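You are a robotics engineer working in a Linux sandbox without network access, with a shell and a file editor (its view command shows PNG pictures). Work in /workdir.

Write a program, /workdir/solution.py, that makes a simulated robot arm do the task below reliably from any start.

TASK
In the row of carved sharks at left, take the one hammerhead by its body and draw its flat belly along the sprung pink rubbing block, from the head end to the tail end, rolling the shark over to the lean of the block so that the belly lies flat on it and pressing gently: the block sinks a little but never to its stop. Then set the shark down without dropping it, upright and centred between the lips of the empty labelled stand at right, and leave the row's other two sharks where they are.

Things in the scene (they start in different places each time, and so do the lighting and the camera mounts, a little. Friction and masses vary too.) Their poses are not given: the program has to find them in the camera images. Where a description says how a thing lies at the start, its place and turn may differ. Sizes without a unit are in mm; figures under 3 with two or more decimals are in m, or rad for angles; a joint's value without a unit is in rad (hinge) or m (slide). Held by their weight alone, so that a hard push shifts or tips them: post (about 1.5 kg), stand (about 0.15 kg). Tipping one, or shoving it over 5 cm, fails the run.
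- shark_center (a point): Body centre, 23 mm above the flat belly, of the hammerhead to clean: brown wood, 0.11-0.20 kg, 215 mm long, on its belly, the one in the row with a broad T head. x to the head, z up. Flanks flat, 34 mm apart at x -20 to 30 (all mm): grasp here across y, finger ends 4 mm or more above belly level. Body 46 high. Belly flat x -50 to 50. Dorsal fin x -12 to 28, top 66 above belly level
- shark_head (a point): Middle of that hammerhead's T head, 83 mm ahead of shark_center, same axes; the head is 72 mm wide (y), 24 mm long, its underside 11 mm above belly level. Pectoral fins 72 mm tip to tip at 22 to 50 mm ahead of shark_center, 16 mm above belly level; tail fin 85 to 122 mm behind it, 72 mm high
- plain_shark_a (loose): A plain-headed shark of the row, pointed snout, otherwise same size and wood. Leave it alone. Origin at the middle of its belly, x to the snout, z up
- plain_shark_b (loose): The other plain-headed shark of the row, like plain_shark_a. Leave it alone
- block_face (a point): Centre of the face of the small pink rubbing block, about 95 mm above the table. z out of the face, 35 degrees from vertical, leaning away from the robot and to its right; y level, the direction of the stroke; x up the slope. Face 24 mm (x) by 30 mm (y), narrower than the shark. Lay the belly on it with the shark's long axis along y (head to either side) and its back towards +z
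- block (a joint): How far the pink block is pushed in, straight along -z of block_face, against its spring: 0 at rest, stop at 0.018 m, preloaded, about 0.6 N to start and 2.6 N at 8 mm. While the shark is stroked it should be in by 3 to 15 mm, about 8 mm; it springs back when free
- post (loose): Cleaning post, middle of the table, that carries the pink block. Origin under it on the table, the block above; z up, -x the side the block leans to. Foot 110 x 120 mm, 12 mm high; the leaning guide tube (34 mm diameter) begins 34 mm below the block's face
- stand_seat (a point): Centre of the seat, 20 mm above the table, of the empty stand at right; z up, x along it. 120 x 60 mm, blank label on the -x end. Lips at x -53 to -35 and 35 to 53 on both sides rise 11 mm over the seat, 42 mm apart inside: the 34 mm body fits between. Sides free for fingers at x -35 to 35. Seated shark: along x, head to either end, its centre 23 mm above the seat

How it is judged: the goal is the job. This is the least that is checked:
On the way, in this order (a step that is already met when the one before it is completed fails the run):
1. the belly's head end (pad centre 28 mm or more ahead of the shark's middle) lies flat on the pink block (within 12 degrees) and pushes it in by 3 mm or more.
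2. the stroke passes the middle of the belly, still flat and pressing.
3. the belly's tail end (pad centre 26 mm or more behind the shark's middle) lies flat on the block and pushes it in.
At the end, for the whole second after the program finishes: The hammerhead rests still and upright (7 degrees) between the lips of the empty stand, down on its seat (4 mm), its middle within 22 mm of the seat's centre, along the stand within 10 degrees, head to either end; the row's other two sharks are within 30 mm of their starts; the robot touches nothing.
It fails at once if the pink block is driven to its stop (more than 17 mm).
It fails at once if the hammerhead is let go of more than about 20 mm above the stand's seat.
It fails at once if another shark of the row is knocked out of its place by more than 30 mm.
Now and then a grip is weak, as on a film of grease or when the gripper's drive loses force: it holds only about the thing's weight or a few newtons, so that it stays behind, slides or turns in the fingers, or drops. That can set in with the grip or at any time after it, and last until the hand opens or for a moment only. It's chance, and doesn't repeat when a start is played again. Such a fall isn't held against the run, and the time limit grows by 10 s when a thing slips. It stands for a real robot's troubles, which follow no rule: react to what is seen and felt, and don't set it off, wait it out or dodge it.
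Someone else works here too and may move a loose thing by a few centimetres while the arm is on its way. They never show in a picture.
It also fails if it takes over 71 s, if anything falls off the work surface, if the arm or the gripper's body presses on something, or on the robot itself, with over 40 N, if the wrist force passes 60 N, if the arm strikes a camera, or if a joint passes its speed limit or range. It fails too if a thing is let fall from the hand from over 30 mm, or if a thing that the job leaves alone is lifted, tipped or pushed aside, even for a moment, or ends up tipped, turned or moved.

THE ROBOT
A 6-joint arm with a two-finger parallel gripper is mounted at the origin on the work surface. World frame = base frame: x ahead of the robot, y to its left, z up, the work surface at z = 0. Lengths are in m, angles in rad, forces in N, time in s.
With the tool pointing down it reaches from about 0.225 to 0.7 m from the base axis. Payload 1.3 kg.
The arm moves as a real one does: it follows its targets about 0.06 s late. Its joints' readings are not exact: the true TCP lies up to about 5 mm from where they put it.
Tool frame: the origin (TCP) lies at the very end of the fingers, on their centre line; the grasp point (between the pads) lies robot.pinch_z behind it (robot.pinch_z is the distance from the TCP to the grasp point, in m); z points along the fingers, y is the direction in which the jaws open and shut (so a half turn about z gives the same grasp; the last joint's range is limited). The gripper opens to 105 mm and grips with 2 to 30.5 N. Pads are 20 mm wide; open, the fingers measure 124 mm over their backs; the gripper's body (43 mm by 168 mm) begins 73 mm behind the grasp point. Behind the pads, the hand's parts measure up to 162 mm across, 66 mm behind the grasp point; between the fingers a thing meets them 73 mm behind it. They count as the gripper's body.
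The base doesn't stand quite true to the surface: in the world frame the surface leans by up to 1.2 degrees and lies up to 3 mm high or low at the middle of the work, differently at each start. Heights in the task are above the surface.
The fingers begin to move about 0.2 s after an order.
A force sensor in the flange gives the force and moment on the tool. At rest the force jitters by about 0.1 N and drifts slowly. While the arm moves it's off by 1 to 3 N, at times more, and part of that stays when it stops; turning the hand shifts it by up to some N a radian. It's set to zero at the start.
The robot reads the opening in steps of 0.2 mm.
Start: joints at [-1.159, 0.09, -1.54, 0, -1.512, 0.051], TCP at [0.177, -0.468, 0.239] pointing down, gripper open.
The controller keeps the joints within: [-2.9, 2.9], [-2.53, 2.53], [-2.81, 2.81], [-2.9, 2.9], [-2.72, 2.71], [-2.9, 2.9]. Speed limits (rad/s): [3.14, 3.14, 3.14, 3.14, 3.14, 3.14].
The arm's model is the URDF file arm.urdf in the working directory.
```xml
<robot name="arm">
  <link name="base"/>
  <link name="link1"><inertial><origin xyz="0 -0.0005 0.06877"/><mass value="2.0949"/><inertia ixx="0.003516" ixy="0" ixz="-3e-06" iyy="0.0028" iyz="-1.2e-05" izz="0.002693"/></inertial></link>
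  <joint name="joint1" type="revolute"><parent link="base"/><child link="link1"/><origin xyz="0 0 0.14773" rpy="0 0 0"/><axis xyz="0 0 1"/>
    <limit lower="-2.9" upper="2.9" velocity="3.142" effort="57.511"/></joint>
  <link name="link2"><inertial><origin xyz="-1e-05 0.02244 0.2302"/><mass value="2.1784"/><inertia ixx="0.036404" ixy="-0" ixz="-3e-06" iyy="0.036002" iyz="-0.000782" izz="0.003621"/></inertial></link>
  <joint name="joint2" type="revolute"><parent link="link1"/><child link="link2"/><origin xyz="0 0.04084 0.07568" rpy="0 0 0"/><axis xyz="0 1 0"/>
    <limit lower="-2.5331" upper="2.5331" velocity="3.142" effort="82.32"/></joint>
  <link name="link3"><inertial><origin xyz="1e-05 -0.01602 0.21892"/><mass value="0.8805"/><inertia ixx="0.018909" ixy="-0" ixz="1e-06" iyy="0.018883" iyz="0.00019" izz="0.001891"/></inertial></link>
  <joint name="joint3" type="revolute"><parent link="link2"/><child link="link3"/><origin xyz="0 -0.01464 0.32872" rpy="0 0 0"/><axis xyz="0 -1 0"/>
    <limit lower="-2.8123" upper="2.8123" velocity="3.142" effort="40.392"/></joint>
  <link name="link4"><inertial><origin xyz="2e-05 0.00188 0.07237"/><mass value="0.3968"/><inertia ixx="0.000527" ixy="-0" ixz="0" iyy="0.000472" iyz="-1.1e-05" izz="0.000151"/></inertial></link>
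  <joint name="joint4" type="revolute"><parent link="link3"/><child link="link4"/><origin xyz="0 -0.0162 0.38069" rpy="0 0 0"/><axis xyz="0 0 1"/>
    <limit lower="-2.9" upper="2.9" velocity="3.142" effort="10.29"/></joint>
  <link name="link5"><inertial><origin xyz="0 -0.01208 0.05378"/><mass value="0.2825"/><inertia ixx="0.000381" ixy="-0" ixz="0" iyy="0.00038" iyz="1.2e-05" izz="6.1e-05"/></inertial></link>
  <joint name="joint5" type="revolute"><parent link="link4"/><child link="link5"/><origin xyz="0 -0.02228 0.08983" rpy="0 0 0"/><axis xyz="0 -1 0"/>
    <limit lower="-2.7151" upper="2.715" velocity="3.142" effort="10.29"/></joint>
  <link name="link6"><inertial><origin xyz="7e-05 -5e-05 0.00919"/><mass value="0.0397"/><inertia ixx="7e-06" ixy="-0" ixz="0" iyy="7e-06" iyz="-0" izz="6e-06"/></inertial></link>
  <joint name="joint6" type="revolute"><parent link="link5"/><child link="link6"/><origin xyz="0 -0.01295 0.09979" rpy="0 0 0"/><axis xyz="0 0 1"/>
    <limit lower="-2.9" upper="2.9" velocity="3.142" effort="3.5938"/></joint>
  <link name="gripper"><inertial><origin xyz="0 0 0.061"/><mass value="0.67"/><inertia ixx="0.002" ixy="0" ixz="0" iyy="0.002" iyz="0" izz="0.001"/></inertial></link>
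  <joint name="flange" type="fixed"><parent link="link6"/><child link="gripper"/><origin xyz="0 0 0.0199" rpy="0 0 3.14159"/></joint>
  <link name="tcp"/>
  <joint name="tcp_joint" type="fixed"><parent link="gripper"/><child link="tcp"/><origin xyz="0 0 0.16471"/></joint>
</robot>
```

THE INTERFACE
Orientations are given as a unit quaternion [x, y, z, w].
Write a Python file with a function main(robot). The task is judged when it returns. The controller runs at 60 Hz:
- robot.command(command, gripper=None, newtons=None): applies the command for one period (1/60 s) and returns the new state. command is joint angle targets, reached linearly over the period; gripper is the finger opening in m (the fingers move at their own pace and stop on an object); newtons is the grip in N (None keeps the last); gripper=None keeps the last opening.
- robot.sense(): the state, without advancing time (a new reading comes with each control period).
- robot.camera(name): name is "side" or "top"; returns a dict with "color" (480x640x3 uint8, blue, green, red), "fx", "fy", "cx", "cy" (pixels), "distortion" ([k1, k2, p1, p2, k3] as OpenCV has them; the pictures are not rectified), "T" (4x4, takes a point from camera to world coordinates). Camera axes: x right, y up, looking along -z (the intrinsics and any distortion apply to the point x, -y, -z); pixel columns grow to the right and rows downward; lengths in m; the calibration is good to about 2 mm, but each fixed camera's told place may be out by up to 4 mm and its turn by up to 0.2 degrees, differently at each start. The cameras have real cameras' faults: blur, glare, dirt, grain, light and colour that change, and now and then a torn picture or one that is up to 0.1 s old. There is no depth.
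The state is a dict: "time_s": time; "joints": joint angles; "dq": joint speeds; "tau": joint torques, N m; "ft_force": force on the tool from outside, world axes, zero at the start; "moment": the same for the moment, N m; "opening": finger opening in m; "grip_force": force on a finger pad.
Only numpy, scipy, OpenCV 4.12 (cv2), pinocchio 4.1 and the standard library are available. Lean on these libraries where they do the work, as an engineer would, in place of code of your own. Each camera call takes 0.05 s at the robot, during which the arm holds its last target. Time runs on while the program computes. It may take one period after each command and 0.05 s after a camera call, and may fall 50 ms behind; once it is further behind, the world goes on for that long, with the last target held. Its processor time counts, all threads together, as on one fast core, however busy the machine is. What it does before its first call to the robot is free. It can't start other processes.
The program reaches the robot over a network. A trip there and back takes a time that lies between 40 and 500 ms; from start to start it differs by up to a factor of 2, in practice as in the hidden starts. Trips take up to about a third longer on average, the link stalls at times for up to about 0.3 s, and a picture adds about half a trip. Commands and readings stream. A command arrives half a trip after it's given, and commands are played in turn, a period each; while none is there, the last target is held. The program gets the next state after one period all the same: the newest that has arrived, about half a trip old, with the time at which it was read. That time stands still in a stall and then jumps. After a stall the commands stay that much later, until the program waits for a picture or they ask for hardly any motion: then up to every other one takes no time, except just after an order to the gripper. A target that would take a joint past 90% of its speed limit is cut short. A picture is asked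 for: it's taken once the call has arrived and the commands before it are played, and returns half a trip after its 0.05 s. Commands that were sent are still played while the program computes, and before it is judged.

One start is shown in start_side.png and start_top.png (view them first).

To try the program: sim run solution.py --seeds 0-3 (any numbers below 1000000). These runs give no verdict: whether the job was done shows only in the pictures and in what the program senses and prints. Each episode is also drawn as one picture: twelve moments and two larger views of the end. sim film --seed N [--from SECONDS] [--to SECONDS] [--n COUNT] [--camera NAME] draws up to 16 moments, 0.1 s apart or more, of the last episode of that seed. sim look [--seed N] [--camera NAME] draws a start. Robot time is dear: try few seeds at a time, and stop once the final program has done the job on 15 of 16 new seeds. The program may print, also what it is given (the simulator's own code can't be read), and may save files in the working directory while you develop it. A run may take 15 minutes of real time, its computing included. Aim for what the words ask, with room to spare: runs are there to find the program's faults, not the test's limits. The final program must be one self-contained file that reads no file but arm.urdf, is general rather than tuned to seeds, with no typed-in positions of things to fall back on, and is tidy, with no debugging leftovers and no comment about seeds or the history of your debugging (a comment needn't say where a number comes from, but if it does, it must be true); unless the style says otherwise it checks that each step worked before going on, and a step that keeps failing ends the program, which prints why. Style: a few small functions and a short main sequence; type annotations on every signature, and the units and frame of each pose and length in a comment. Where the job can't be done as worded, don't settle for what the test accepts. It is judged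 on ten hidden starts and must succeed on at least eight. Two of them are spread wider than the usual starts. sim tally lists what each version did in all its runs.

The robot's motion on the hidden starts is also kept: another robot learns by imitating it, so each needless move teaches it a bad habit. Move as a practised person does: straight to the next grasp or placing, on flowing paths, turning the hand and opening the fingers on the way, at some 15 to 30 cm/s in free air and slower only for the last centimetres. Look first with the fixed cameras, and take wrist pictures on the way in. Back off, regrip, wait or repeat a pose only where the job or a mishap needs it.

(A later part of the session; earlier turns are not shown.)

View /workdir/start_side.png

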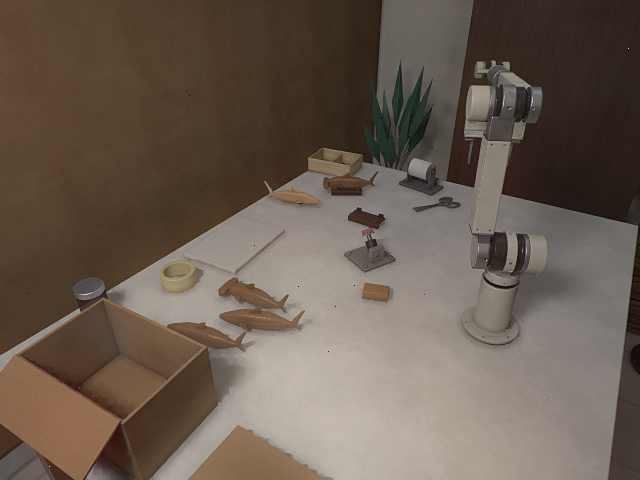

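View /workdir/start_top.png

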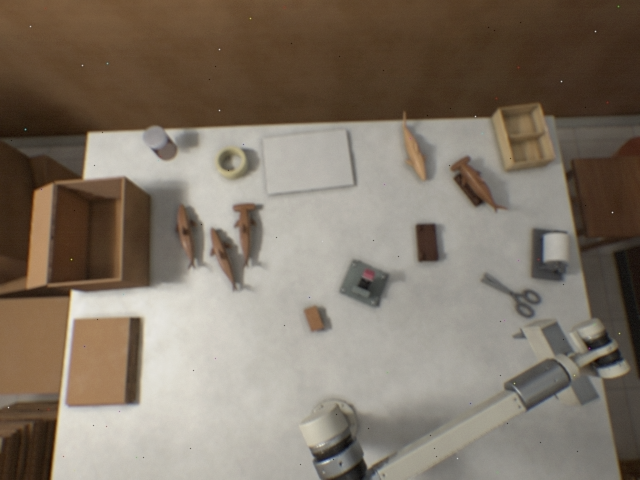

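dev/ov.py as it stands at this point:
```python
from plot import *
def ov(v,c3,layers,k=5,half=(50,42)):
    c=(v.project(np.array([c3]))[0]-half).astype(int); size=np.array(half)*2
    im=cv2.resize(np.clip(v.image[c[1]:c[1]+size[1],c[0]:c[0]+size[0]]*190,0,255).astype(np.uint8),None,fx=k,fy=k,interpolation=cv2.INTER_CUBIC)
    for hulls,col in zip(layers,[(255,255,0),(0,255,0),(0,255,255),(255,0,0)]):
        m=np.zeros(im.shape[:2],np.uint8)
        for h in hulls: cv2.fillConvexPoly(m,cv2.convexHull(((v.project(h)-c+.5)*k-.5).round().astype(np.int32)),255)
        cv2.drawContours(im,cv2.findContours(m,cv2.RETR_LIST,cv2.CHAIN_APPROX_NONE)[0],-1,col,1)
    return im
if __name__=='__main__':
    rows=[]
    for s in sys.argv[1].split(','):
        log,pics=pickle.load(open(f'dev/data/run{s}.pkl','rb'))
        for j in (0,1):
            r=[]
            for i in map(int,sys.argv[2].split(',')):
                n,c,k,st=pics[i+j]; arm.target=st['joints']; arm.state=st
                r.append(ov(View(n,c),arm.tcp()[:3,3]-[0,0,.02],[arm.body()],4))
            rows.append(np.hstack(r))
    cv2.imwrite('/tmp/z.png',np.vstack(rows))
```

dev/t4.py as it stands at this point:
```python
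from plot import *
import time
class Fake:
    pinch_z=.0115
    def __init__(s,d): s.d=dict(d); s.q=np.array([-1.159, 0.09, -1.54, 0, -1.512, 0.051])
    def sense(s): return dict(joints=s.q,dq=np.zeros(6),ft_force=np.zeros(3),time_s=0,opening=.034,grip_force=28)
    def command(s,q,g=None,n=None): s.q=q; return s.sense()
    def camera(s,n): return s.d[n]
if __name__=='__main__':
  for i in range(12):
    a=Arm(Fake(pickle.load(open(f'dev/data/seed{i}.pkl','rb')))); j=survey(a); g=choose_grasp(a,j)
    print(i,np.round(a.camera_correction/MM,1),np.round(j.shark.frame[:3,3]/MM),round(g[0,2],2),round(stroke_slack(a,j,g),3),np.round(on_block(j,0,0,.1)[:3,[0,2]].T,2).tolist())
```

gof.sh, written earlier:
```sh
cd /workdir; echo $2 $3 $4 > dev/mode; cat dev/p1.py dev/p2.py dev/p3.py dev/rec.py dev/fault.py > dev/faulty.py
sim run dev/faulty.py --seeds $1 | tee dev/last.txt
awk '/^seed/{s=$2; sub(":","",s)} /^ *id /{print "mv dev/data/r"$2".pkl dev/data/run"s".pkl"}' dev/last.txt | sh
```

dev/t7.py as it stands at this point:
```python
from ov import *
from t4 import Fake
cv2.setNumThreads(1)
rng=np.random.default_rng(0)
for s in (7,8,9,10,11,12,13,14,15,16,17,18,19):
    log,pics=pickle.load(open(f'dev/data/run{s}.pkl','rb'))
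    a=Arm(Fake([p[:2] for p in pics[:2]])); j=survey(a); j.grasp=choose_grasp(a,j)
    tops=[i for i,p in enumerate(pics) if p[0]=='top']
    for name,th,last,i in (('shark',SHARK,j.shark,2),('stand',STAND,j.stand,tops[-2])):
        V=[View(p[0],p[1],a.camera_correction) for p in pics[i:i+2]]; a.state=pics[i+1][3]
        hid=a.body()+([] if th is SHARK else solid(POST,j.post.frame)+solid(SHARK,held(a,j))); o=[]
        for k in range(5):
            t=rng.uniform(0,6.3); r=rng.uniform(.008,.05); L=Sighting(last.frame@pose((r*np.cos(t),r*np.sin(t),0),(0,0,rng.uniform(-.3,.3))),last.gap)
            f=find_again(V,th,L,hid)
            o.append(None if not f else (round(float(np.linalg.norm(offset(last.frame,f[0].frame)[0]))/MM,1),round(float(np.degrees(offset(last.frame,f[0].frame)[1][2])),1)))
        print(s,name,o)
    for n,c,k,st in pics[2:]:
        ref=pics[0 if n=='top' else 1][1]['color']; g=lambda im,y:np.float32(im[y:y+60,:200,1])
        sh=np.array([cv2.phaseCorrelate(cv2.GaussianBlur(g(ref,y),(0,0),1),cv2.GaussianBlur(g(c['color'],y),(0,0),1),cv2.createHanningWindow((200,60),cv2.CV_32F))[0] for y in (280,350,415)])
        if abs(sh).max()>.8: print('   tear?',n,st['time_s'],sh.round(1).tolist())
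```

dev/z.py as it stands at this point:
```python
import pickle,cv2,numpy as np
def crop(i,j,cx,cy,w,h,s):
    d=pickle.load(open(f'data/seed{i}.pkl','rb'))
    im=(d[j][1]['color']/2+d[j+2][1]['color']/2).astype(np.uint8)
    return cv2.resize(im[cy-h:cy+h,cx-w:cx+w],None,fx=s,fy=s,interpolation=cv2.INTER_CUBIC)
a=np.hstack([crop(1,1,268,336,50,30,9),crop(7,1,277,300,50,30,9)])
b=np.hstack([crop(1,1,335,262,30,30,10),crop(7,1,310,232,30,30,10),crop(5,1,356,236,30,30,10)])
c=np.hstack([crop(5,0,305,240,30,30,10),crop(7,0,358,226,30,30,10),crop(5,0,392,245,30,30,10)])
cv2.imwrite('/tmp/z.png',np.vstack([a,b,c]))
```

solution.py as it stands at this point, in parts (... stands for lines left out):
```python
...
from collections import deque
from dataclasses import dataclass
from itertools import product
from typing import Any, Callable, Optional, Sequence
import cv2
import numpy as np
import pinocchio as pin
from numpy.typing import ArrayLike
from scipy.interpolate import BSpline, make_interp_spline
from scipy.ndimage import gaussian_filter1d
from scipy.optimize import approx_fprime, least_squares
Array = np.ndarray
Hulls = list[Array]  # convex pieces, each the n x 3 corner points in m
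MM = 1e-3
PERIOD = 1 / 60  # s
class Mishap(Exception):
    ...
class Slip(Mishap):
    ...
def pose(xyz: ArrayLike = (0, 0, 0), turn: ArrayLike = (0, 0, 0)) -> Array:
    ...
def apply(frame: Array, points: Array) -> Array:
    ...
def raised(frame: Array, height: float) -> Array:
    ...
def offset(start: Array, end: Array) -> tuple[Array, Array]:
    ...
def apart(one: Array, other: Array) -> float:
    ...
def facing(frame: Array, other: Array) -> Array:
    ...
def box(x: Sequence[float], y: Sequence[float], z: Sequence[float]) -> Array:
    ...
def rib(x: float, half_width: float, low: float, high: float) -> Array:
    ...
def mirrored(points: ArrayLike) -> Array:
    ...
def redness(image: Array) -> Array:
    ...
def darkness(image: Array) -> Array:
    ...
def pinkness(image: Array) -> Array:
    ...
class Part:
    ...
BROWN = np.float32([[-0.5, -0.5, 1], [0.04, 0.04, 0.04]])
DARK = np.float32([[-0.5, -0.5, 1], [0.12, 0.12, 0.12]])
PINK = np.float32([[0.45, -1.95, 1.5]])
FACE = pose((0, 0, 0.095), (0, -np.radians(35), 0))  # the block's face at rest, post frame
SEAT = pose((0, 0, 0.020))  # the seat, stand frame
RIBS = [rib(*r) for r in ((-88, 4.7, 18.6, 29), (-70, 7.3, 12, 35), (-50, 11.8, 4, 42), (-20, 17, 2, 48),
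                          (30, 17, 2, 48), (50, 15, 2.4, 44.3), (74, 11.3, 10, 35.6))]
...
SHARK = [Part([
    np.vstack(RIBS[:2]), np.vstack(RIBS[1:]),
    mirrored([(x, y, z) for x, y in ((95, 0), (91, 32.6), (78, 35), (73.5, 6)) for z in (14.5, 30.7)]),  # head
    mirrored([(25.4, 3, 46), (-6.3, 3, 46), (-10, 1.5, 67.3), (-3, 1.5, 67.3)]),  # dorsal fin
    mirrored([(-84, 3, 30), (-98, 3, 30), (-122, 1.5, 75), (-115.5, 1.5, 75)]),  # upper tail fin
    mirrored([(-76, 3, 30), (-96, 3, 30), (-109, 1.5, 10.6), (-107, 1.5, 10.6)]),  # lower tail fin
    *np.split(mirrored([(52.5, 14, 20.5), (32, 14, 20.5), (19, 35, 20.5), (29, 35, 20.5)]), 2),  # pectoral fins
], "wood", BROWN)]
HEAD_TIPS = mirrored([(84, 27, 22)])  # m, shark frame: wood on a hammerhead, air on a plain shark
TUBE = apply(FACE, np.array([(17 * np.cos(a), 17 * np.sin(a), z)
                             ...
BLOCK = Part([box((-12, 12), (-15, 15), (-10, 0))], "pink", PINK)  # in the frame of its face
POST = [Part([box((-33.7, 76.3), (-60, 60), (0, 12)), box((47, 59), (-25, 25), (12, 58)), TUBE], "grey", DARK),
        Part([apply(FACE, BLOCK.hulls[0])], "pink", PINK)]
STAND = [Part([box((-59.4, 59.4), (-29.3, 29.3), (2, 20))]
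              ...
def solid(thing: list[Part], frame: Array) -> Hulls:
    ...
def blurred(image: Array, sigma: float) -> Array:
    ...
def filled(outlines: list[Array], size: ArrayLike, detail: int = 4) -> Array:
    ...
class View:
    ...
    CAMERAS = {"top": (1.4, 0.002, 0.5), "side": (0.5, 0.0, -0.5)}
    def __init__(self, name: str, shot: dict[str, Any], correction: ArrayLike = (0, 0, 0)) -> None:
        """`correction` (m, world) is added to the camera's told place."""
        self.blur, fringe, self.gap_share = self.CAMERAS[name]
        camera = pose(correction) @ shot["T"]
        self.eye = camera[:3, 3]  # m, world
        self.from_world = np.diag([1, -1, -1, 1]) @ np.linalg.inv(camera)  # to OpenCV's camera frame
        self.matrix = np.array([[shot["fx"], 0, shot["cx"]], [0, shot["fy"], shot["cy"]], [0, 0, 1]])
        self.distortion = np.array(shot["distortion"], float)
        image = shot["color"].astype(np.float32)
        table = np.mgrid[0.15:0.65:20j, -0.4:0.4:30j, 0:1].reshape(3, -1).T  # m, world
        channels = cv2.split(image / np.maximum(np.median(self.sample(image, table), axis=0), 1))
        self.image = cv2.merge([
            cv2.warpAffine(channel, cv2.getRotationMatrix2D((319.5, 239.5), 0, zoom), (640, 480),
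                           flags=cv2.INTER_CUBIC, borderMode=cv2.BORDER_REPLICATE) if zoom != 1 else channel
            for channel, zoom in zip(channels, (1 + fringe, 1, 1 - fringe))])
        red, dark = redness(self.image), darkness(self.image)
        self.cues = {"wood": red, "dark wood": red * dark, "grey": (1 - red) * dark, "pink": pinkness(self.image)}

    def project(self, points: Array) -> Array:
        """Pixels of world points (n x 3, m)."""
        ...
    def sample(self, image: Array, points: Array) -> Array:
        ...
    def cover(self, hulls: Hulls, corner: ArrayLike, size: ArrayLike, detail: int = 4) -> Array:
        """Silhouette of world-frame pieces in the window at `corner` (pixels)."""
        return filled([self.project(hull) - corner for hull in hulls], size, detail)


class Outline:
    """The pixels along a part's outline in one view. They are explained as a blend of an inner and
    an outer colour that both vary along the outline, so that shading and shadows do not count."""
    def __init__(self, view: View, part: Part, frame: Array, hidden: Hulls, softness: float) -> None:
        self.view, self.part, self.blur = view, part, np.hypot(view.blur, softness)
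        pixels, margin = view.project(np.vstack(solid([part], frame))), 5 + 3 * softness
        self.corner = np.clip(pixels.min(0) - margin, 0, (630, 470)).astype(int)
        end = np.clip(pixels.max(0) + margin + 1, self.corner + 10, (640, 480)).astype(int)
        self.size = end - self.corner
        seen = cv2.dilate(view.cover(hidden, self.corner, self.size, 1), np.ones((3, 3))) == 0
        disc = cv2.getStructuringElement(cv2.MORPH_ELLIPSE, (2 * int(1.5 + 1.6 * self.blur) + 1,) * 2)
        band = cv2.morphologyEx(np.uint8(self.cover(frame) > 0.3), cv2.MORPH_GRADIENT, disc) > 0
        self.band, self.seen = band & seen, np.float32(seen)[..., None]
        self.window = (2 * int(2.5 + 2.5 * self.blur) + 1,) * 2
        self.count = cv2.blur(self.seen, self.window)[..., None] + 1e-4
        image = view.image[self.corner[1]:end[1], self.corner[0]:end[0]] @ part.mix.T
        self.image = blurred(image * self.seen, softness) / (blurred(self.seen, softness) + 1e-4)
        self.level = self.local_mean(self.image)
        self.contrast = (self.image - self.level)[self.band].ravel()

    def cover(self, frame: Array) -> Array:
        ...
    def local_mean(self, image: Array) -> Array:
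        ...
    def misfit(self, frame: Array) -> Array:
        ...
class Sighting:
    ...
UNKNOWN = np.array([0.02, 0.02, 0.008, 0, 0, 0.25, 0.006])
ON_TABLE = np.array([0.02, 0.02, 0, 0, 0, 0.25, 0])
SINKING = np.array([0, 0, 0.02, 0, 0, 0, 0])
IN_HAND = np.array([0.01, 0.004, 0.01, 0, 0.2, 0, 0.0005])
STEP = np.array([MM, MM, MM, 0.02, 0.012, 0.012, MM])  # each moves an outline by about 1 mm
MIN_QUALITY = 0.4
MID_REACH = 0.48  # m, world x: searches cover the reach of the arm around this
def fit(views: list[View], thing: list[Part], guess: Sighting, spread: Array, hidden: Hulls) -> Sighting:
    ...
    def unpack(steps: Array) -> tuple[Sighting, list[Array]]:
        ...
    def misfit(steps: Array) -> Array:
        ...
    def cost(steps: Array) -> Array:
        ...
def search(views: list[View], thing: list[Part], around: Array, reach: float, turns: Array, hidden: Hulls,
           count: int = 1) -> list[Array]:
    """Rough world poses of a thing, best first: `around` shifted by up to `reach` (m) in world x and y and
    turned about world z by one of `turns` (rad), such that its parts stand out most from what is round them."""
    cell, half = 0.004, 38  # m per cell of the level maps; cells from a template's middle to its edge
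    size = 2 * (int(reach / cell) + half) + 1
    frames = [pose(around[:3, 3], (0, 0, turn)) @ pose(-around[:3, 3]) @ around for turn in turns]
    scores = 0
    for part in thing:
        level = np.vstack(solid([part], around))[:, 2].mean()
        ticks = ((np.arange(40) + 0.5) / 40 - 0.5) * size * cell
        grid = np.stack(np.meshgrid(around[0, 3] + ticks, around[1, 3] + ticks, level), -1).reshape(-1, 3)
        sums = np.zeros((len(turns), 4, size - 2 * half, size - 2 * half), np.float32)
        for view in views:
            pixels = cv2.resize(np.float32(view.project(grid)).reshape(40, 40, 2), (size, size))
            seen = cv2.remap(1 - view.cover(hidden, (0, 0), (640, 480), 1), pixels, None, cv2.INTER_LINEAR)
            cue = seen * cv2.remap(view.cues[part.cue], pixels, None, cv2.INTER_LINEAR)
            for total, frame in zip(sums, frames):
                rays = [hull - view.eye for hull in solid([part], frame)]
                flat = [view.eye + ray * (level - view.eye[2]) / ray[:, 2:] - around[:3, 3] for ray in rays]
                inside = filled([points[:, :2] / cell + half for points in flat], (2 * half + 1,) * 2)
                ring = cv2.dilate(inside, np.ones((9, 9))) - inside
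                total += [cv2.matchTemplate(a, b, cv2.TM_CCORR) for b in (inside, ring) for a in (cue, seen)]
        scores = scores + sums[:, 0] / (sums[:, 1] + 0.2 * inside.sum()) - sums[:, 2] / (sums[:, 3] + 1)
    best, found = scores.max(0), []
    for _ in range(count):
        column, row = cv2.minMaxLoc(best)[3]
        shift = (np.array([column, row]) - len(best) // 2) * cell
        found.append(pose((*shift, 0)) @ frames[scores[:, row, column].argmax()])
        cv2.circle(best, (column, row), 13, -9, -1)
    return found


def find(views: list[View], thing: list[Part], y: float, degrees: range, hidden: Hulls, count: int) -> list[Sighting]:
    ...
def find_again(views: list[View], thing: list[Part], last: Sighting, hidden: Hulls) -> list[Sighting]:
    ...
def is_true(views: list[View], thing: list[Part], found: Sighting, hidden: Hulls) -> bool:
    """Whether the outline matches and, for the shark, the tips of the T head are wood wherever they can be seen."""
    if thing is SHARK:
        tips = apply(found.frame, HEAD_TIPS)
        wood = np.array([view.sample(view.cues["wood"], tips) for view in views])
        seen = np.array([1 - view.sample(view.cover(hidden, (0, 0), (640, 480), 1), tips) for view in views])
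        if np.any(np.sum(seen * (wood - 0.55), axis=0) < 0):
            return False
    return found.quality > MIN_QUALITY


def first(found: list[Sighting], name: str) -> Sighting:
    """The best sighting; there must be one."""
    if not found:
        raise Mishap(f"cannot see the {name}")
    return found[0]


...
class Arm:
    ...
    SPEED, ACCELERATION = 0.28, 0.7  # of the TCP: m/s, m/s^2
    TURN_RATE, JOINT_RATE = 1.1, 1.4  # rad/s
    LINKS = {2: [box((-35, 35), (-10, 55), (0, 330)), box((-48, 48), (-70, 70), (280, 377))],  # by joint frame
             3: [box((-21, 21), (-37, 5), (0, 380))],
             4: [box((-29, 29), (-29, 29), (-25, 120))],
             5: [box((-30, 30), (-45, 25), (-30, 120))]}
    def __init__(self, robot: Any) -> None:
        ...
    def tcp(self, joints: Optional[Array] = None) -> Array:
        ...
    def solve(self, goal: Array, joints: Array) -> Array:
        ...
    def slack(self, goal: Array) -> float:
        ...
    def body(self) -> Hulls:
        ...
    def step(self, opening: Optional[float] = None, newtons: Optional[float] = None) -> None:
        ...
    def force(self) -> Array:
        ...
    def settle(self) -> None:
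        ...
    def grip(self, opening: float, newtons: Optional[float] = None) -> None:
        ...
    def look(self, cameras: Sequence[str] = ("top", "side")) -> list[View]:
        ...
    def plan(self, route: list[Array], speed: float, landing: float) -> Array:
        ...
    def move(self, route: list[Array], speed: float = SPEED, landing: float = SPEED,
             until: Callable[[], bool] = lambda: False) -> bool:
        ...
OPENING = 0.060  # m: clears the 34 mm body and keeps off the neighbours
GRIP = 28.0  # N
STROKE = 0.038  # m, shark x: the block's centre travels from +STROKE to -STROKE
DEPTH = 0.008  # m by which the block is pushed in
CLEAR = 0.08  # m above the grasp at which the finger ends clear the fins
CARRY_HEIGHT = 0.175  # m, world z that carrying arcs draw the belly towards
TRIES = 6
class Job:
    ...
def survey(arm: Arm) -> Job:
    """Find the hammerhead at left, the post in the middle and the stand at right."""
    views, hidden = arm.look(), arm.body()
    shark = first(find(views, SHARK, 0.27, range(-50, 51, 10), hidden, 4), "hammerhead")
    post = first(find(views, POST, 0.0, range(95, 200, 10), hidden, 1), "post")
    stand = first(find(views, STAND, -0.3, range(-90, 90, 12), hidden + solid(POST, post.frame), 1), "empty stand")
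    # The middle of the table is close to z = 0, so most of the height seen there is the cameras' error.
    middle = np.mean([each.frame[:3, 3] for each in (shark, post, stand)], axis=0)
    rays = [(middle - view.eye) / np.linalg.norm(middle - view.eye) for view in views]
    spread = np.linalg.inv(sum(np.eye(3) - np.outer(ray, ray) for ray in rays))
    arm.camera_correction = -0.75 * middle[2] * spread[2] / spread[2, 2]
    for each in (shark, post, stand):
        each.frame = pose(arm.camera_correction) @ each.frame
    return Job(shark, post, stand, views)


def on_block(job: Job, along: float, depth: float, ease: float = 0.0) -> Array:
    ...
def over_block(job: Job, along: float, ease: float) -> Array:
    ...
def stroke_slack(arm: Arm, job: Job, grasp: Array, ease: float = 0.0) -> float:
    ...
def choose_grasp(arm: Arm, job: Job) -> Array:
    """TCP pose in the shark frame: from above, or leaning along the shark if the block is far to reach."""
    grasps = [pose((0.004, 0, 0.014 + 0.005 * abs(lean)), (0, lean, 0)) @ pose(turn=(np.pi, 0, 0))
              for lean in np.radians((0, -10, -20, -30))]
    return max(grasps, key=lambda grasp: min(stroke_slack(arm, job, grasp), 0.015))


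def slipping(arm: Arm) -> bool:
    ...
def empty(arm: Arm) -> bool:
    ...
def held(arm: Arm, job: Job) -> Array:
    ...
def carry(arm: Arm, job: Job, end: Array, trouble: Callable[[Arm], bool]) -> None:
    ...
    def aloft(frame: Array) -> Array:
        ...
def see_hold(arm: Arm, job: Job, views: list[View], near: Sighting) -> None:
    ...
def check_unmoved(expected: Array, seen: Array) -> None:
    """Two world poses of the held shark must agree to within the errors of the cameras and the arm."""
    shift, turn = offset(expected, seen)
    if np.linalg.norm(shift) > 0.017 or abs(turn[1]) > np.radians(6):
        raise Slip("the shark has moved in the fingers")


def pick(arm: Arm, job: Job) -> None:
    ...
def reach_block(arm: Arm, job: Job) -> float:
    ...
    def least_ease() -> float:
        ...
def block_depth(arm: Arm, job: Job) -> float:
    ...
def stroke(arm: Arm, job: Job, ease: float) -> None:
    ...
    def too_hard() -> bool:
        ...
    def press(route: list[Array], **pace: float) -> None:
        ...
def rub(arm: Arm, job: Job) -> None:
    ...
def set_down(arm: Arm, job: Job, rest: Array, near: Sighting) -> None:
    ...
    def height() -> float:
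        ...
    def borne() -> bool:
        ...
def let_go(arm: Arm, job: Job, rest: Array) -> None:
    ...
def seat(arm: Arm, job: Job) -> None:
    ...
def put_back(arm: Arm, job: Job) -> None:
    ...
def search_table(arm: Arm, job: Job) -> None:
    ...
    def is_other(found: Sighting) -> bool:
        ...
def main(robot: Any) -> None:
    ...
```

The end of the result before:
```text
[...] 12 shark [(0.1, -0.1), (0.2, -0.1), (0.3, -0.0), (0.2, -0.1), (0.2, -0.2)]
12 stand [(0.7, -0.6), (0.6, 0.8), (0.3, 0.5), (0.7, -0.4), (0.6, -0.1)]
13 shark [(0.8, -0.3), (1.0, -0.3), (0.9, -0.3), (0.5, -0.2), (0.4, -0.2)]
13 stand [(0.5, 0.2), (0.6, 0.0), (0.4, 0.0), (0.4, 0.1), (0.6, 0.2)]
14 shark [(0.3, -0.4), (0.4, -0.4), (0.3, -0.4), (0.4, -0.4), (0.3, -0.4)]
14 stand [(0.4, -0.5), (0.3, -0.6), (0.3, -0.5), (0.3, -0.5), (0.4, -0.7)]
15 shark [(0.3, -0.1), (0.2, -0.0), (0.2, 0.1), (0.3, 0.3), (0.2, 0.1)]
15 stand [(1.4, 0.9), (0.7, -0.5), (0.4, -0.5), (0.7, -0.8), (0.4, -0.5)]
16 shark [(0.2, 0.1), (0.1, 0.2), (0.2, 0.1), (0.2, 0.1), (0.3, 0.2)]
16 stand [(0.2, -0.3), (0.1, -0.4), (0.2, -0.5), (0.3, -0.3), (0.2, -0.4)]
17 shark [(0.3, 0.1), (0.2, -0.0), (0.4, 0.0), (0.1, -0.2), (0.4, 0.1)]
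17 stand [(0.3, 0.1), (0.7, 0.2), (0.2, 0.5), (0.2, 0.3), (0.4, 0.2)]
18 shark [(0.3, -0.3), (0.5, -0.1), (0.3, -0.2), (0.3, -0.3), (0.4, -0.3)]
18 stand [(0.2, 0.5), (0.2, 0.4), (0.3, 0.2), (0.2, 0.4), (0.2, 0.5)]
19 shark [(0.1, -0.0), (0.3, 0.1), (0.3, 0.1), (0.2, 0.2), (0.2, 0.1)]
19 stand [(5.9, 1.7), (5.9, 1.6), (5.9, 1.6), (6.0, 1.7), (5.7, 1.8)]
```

```bash
cd /workdir; python3 - <<'E'
def rep(f,*pairs):
    s=open(f).read()
    for a,b in pairs:
        assert a in s,a
        s=s.replace(a,b)
    open(f,'w').write(s)
rep('dev/p1.py',
('''"pink": pinkness(self.image)}
''','''"pink": pinkness(self.image)}
        core = cv2.distanceTransform(np.uint8(cv2.blur(red, (5, 5)) > 0.4), cv2.DIST_L2, 3) > 28
        self.clear = cv2.distanceTransform(np.uint8(~core), cv2.DIST_L2, 3) > 31  # not on a big brown box
'''),
('''for hull in hulls], size, detail)
''','''for hull in hulls], size, detail)

    def unhidden(self, hidden: Hulls) -> Array:
        """1 where neither the world-frame pieces `hidden` nor a big box is in the way, else 0."""
        return (1 - self.cover(hidden, (0, 0), (640, 480), 1)) * self.clear
'''),
('''        seen = cv2.dilate(view.cover(hidden, self.corner, self.size, 1), np.ones((3, 3))) == 0
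''','''        crop = np.s_[self.corner[1]:end[1], self.corner[0]:end[0]]
        seen = cv2.erode(view.unhidden(hidden)[crop], np.ones((3, 3))) > 0
'''),
("view.image[self.corner[1]:end[1], self.corner[0]:end[0]]","view.image[crop]"),
("cv2.remap(1 - view.cover(hidden, (0, 0), (640, 480), 1),","cv2.remap(view.unhidden(hidden),"),
("TUBE = ","SPINE = np.array([(x, 0, 23) for x in range(-60, 71, 10)]) * MM  # m, shark frame: wood on every shark\nTUBE = "))
rep('dev/p2.py',
('''        tips = apply(found.frame, HEAD_TIPS)
        wood = np.array([view.sample(view.cues["wood"], tips) for view in views])
        seen = np.array([1 - view.sample(view.cover(hidden, (0, 0), (640, 480), 1), tips) for view in views])
        if np.any(np.sum(seen * (wood - 0.55), axis=0) < 0):
''','''        tips, spine, votes = apply(found.frame, HEAD_TIPS), apply(found.frame, SPINE), 0
        for view in views:
            wood = view.cues["wood"]
            enough = 0.5 * np.percentile(view.sample(wood, spine), 75)
            votes = votes + view.sample(view.unhidden(hidden), tips) * (view.sample(wood, tips) - enough)
        if min(votes) < 0:
'''),("range(-50, 51","range(-50, 51") if 0 else ("def first(","def first("))
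rep('dev/p3.py',("grasp), 0.015))","grasp), 0.03))"),("> 0.017 or","> 0.02 or"))
E
cat dev/p1.py dev/p2.py dev/p3.py > solution.py
cat > dev/t8.py <<'E'
from ov import *
from t4 import Fake
import time,os
cv2.setNumThreads(1)
for s in range(21):
    d=pickle.load(open(f'dev/data/seed{s}.pkl','rb')) if s<12 else pickle.load(open(f'dev/data/run{s}.pkl','rb'))[1]
    V=[View(*x[:2]) for x in d[:2]]; o=[]
    for T in search(V,SHARK,pose((.48,.27,0)),.3,np.radians(range(-50,51,10)),[],4):
        f=fit(V,SHARK,Sighting(T),UNKNOWN,[]); tips=apply(f.frame,HEAD_TIPS)
        vo=sum(v.sample(v.unhidden([]),tips)*(v.sample(v.cues['wood'],tips)-.5*np.percentile(v.sample(v.cues['wood'],apply(f.frame,SPINE)),75)) for v in V)
        o.append(f"{np.round(f.frame[:3,3]/MM).astype(int)} q{f.quality:.2f} v{min(vo):.2f}{'*' if is_true(V,SHARK,f,[]) else ''}")
    e=''
    if 7<=s<=18:
        pics=pickle.load(open(f'dev/data/run{s}.pkl','rb'))[1]; a=Arm(Fake([p[:2] for p in pics[:2]])); j=survey(a); a.state=pics[-1][3]
        V=[View(p[0],p[1],a.camera_correction) for p in pics[-2:]]
        f=fit(V,STAND,j.stand,ON_TABLE,a.body()+solid(SHARK,facing(j.stand.frame@SEAT,np.eye(4)))+solid(POST,j.post.frame)); e=('stand moved',np.round(offset(j.stand.frame,f.frame)[0][:2]/MM,1))
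    print(s,' | '.join(o),e)
E
export OMP_NUM_THREADS=1 OPENBLAS_NUM_THREADS=1; python3 dev/t8.py; python3 dev/t7.py | grep -E "None|^11|tear"
```

```text
0 [497 413   4] q0.82 v0.96* | [571 286   1] q0.66 v-1.00 | [552 166   1] q0.75 v-0.81 | [519 291   2] q-0.09 v-0.39 
1 [429 365   5] q0.80 v0.99* | [506 186   4] q0.70 v-0.99 | [625 479  -2] q0.53 v-0.59 | [379 358   3] q-0.22 v0.69 
2 [530 220   1] q0.90 v1.00* | [447 311   2] q0.66 v-0.94 | [536 393   5] q0.62 v-0.89 | [478 232   4] q-0.16 v0.81 
3 [515 302  -1] q0.80 v0.81* | [450 180  -4] q0.64 v-0.98 | [546 411   0] q0.45 v-0.96 | [462 298  -2] q-0.02 v0.65 
4 [571 239  -1] q0.83 v0.65* | [480 337   1] q0.66 v-0.93 | [589 413   0] q0.51 v-0.89 | [522 245   0] q-0.05 v-0.23 
5 [476 366   3] q0.79 v0.56* | [546 190  -1] q0.66 v-0.98 | [445 274   0] q0.61 v-0.92 | [425 369   1] q-0.21 v0.56 
6 [529 393   3] q0.87 v1.00* | [566 193   3] q0.77 v-0.96 | [468 270   4] q0.70 v-0.95 | [477 399   2] q-0.20 v0.84 
7 [525 378   5] q0.82 v0.98* | [477 246   1] q0.62 v-1.00 | [559 131   0] q0.67 v-0.99 | [508 139   3] q-0.10 v0.46 ('stand moved', array([ 1.3, -0.7]))
8 [522 218   0] q0.88 v0.95* | [531 322   0] q0.66 v-0.98 | [450 456   0] q0.78 v-0.41 | [483 304   0] q-0.02 v0.40 ('stand moved', array([0.4, 0.1]))
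9 [542 321 -13] q0.82 v0.63* | [573 140 -13] q0.63 v-1.00 | [694 244 -15] q0.60 v-0.97 | [488 312 -12] q-0.10 v0.54 ('stand moved', array([ 0.4, -0.8]))
10 [519 185  -5] q0.69 v-0.94 | [508 380  -3] q0.85 v0.93* | [639 284  -6] q0.64 v-0.99 | [467 175  -3] q-0.11 v0.55 ('stand moved', array([-0.1, -0.1]))
11 [471 344  -4] q0.59 v-0.84 | [377 245  -3] q0.83 v0.73* | [324 248  -7] q-0.02 v0.26 | [554 460  -2] q0.79 v-0.25 ('stand moved', array([0. , 0.2]))
12 [560 420  -1] q0.83 v0.98* | [481 257  -1] q0.63 v-0.99 | [517 139   1] q0.61 v-1.00 | [467 148   3] q-0.16 v0.34 ('stand moved', array([0.2, 0.3]))
13 [475 299   4] q0.61 v-0.98 | [523 163   2] q0.64 v-0.99 | [544 411   4] q0.74 v0.47* | [427 286   3] q-0.03 v-0.57 ('stand moved', array([ 0.5, -0.4]))
14 [448 390   0] q0.80 v0.77* | [538 161   1] q0.62 v-1.00 | [487 169   3] q-0.14 v0.45 | [395 378  -1] q-0.11 v0.71 ('stand moved', array([-0.4, -0. ]))
15 [556 132  -3] q0.88 v0.92* | [569 275  -1] q0.62 v-0.97 | [535 398   1] q0.60 v-1.00 | [486 400   0] q-0.03 v-0.48 ('stand moved', array([-0.2, -1.5]))
16 [446 383   0] q0.85 v0.64* | [503 177   2] q0.67 v-0.90 | [393 381   0] q-0.08 v0.50 | [449 172   3] q0.00 v0.17 ('stand moved', array([-0.2, -0.7]))
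17 [551  43   9] q0.89 v0.99* | [456 274  12] q0.69 v-0.97 | [521 407  14] q0.65 v-1.00 | [402 281  13] q-0.24 v0.81 ('stand moved', array([-0.1, -1.2]))
18 [480 132  -3] q0.85 v0.79* | [596 272  -1] q0.52 v-0.96 | [536 447   1] q0.37 v-0.72 | [544 275   1] q-0.07 v0.18 ('stand moved', array([ 0.3, -0.7]))
19 [511 301   1] q0.87 v0.96* | [520 137  -2] q0.68 v-0.99 | [529 440   4] q0.54 v-0.89 | [461 306   0] q-0.16 v0.22 
20 [444 117   0] q0.88 v0.97* | [558 269  -2] q0.62 v-0.98 | [542 387  -2] q0.60 v-0.96 | [507 273   0] q-0.19 v0.37 
11 shark [(0.1, 0.1), (0.3, 0.1), (0.1, -0.0), (0.1, -0.0), (0.4, 0.1)]
11 stand [(0.1, -0.1), (0.2, -0.2), (0.1, -0.1), (0.2, -0.3), (0.3, -0.1)]
```

```bash
cd /workdir; python3 - <<'E'
s=open('dev/p1.py').read()
a='''        cv2.circle(best, (column, row), 13, -9, -1)
'''
assert a in s
s=s.replace(a,'''        heading = np.degrees(np.arctan2(found[-1][1, 0], found[-1][0, 0]))
        cv2.ellipse(best, (column, row), (28, 11), heading, 0, 360, -9, -1)  # rule out this place
''')
open('dev/p1.py','w').write(s)
E
cat dev/p1.py dev/p2.py dev/p3.py > solution.py
cat > dev/t9.py <<'E'
from ov import *
ims=[]
for s in range(21):
    d=pickle.load(open(f'dev/data/seed{s}.pkl','rb')) if s<12 else pickle.load(open(f'dev/data/run{s}.pkl','rb'))[1]
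    for x in d[:2]:
        v=View(*x[:2]); im=np.uint8(np.dstack([v.cues['wood']]*3)*255); im[~v.clear]=(0,0,200); ims.append(cv2.resize(im,(288,216),interpolation=cv2.INTER_AREA))
cv2.imwrite('/tmp/z.png',np.vstack([np.hstack(ims[k:k+6]) for k in range(0,42,6)]))
E
python3 dev/t9.py; sh dev/gof.sh 21 rub 1 drop
```

View /tmp/z.png

```text
seed 21: ran (26.47 s, 1.72 s of it while the program computed)
  peaks (forces smoothed over 0.04 s; joint_speed as a share of its limit): {'wrist_N': 9.2, 'joint_speed': 0.4}
  printed:
      #pick [523. 372.  -3.] 0.8 lean 0.0
    FAULT 6.8083
    7.3 s: the grip gave way
      #hold [ -3.2   5.3 -37.9] 4.9 0.69
      #pick [522. 379.  -3.] 0.78 lean 0.0
      #hold [ 6.2  3.  -4.8] 1.0 0.87
      #post [428. -12.   1.] 0.77 ease 0.0 0.193
      #depth 7.8 0.73 [ 0.9 -0.9  0.1] 0.0 0.74
      #depth 7.7 0.79 [ 0.3 -2.9 -0.4] 0.3 0.79
    rubbed: block in by 7.8 mm at the head end, 7.7 mm at the tail end, rolled to 35 degrees
      #hold [-0.6 -0.3  0.3] 0.0 0.85
      #touch 0.5 [-1.   1.6  7.6]
      #end 0.84
    seated: 0.1 mm along and -1.2 mm across from the seat's centre
    id 2967112
seed 21 drawn, picture: /workdir/pics/film_31_21.png
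1 run
```

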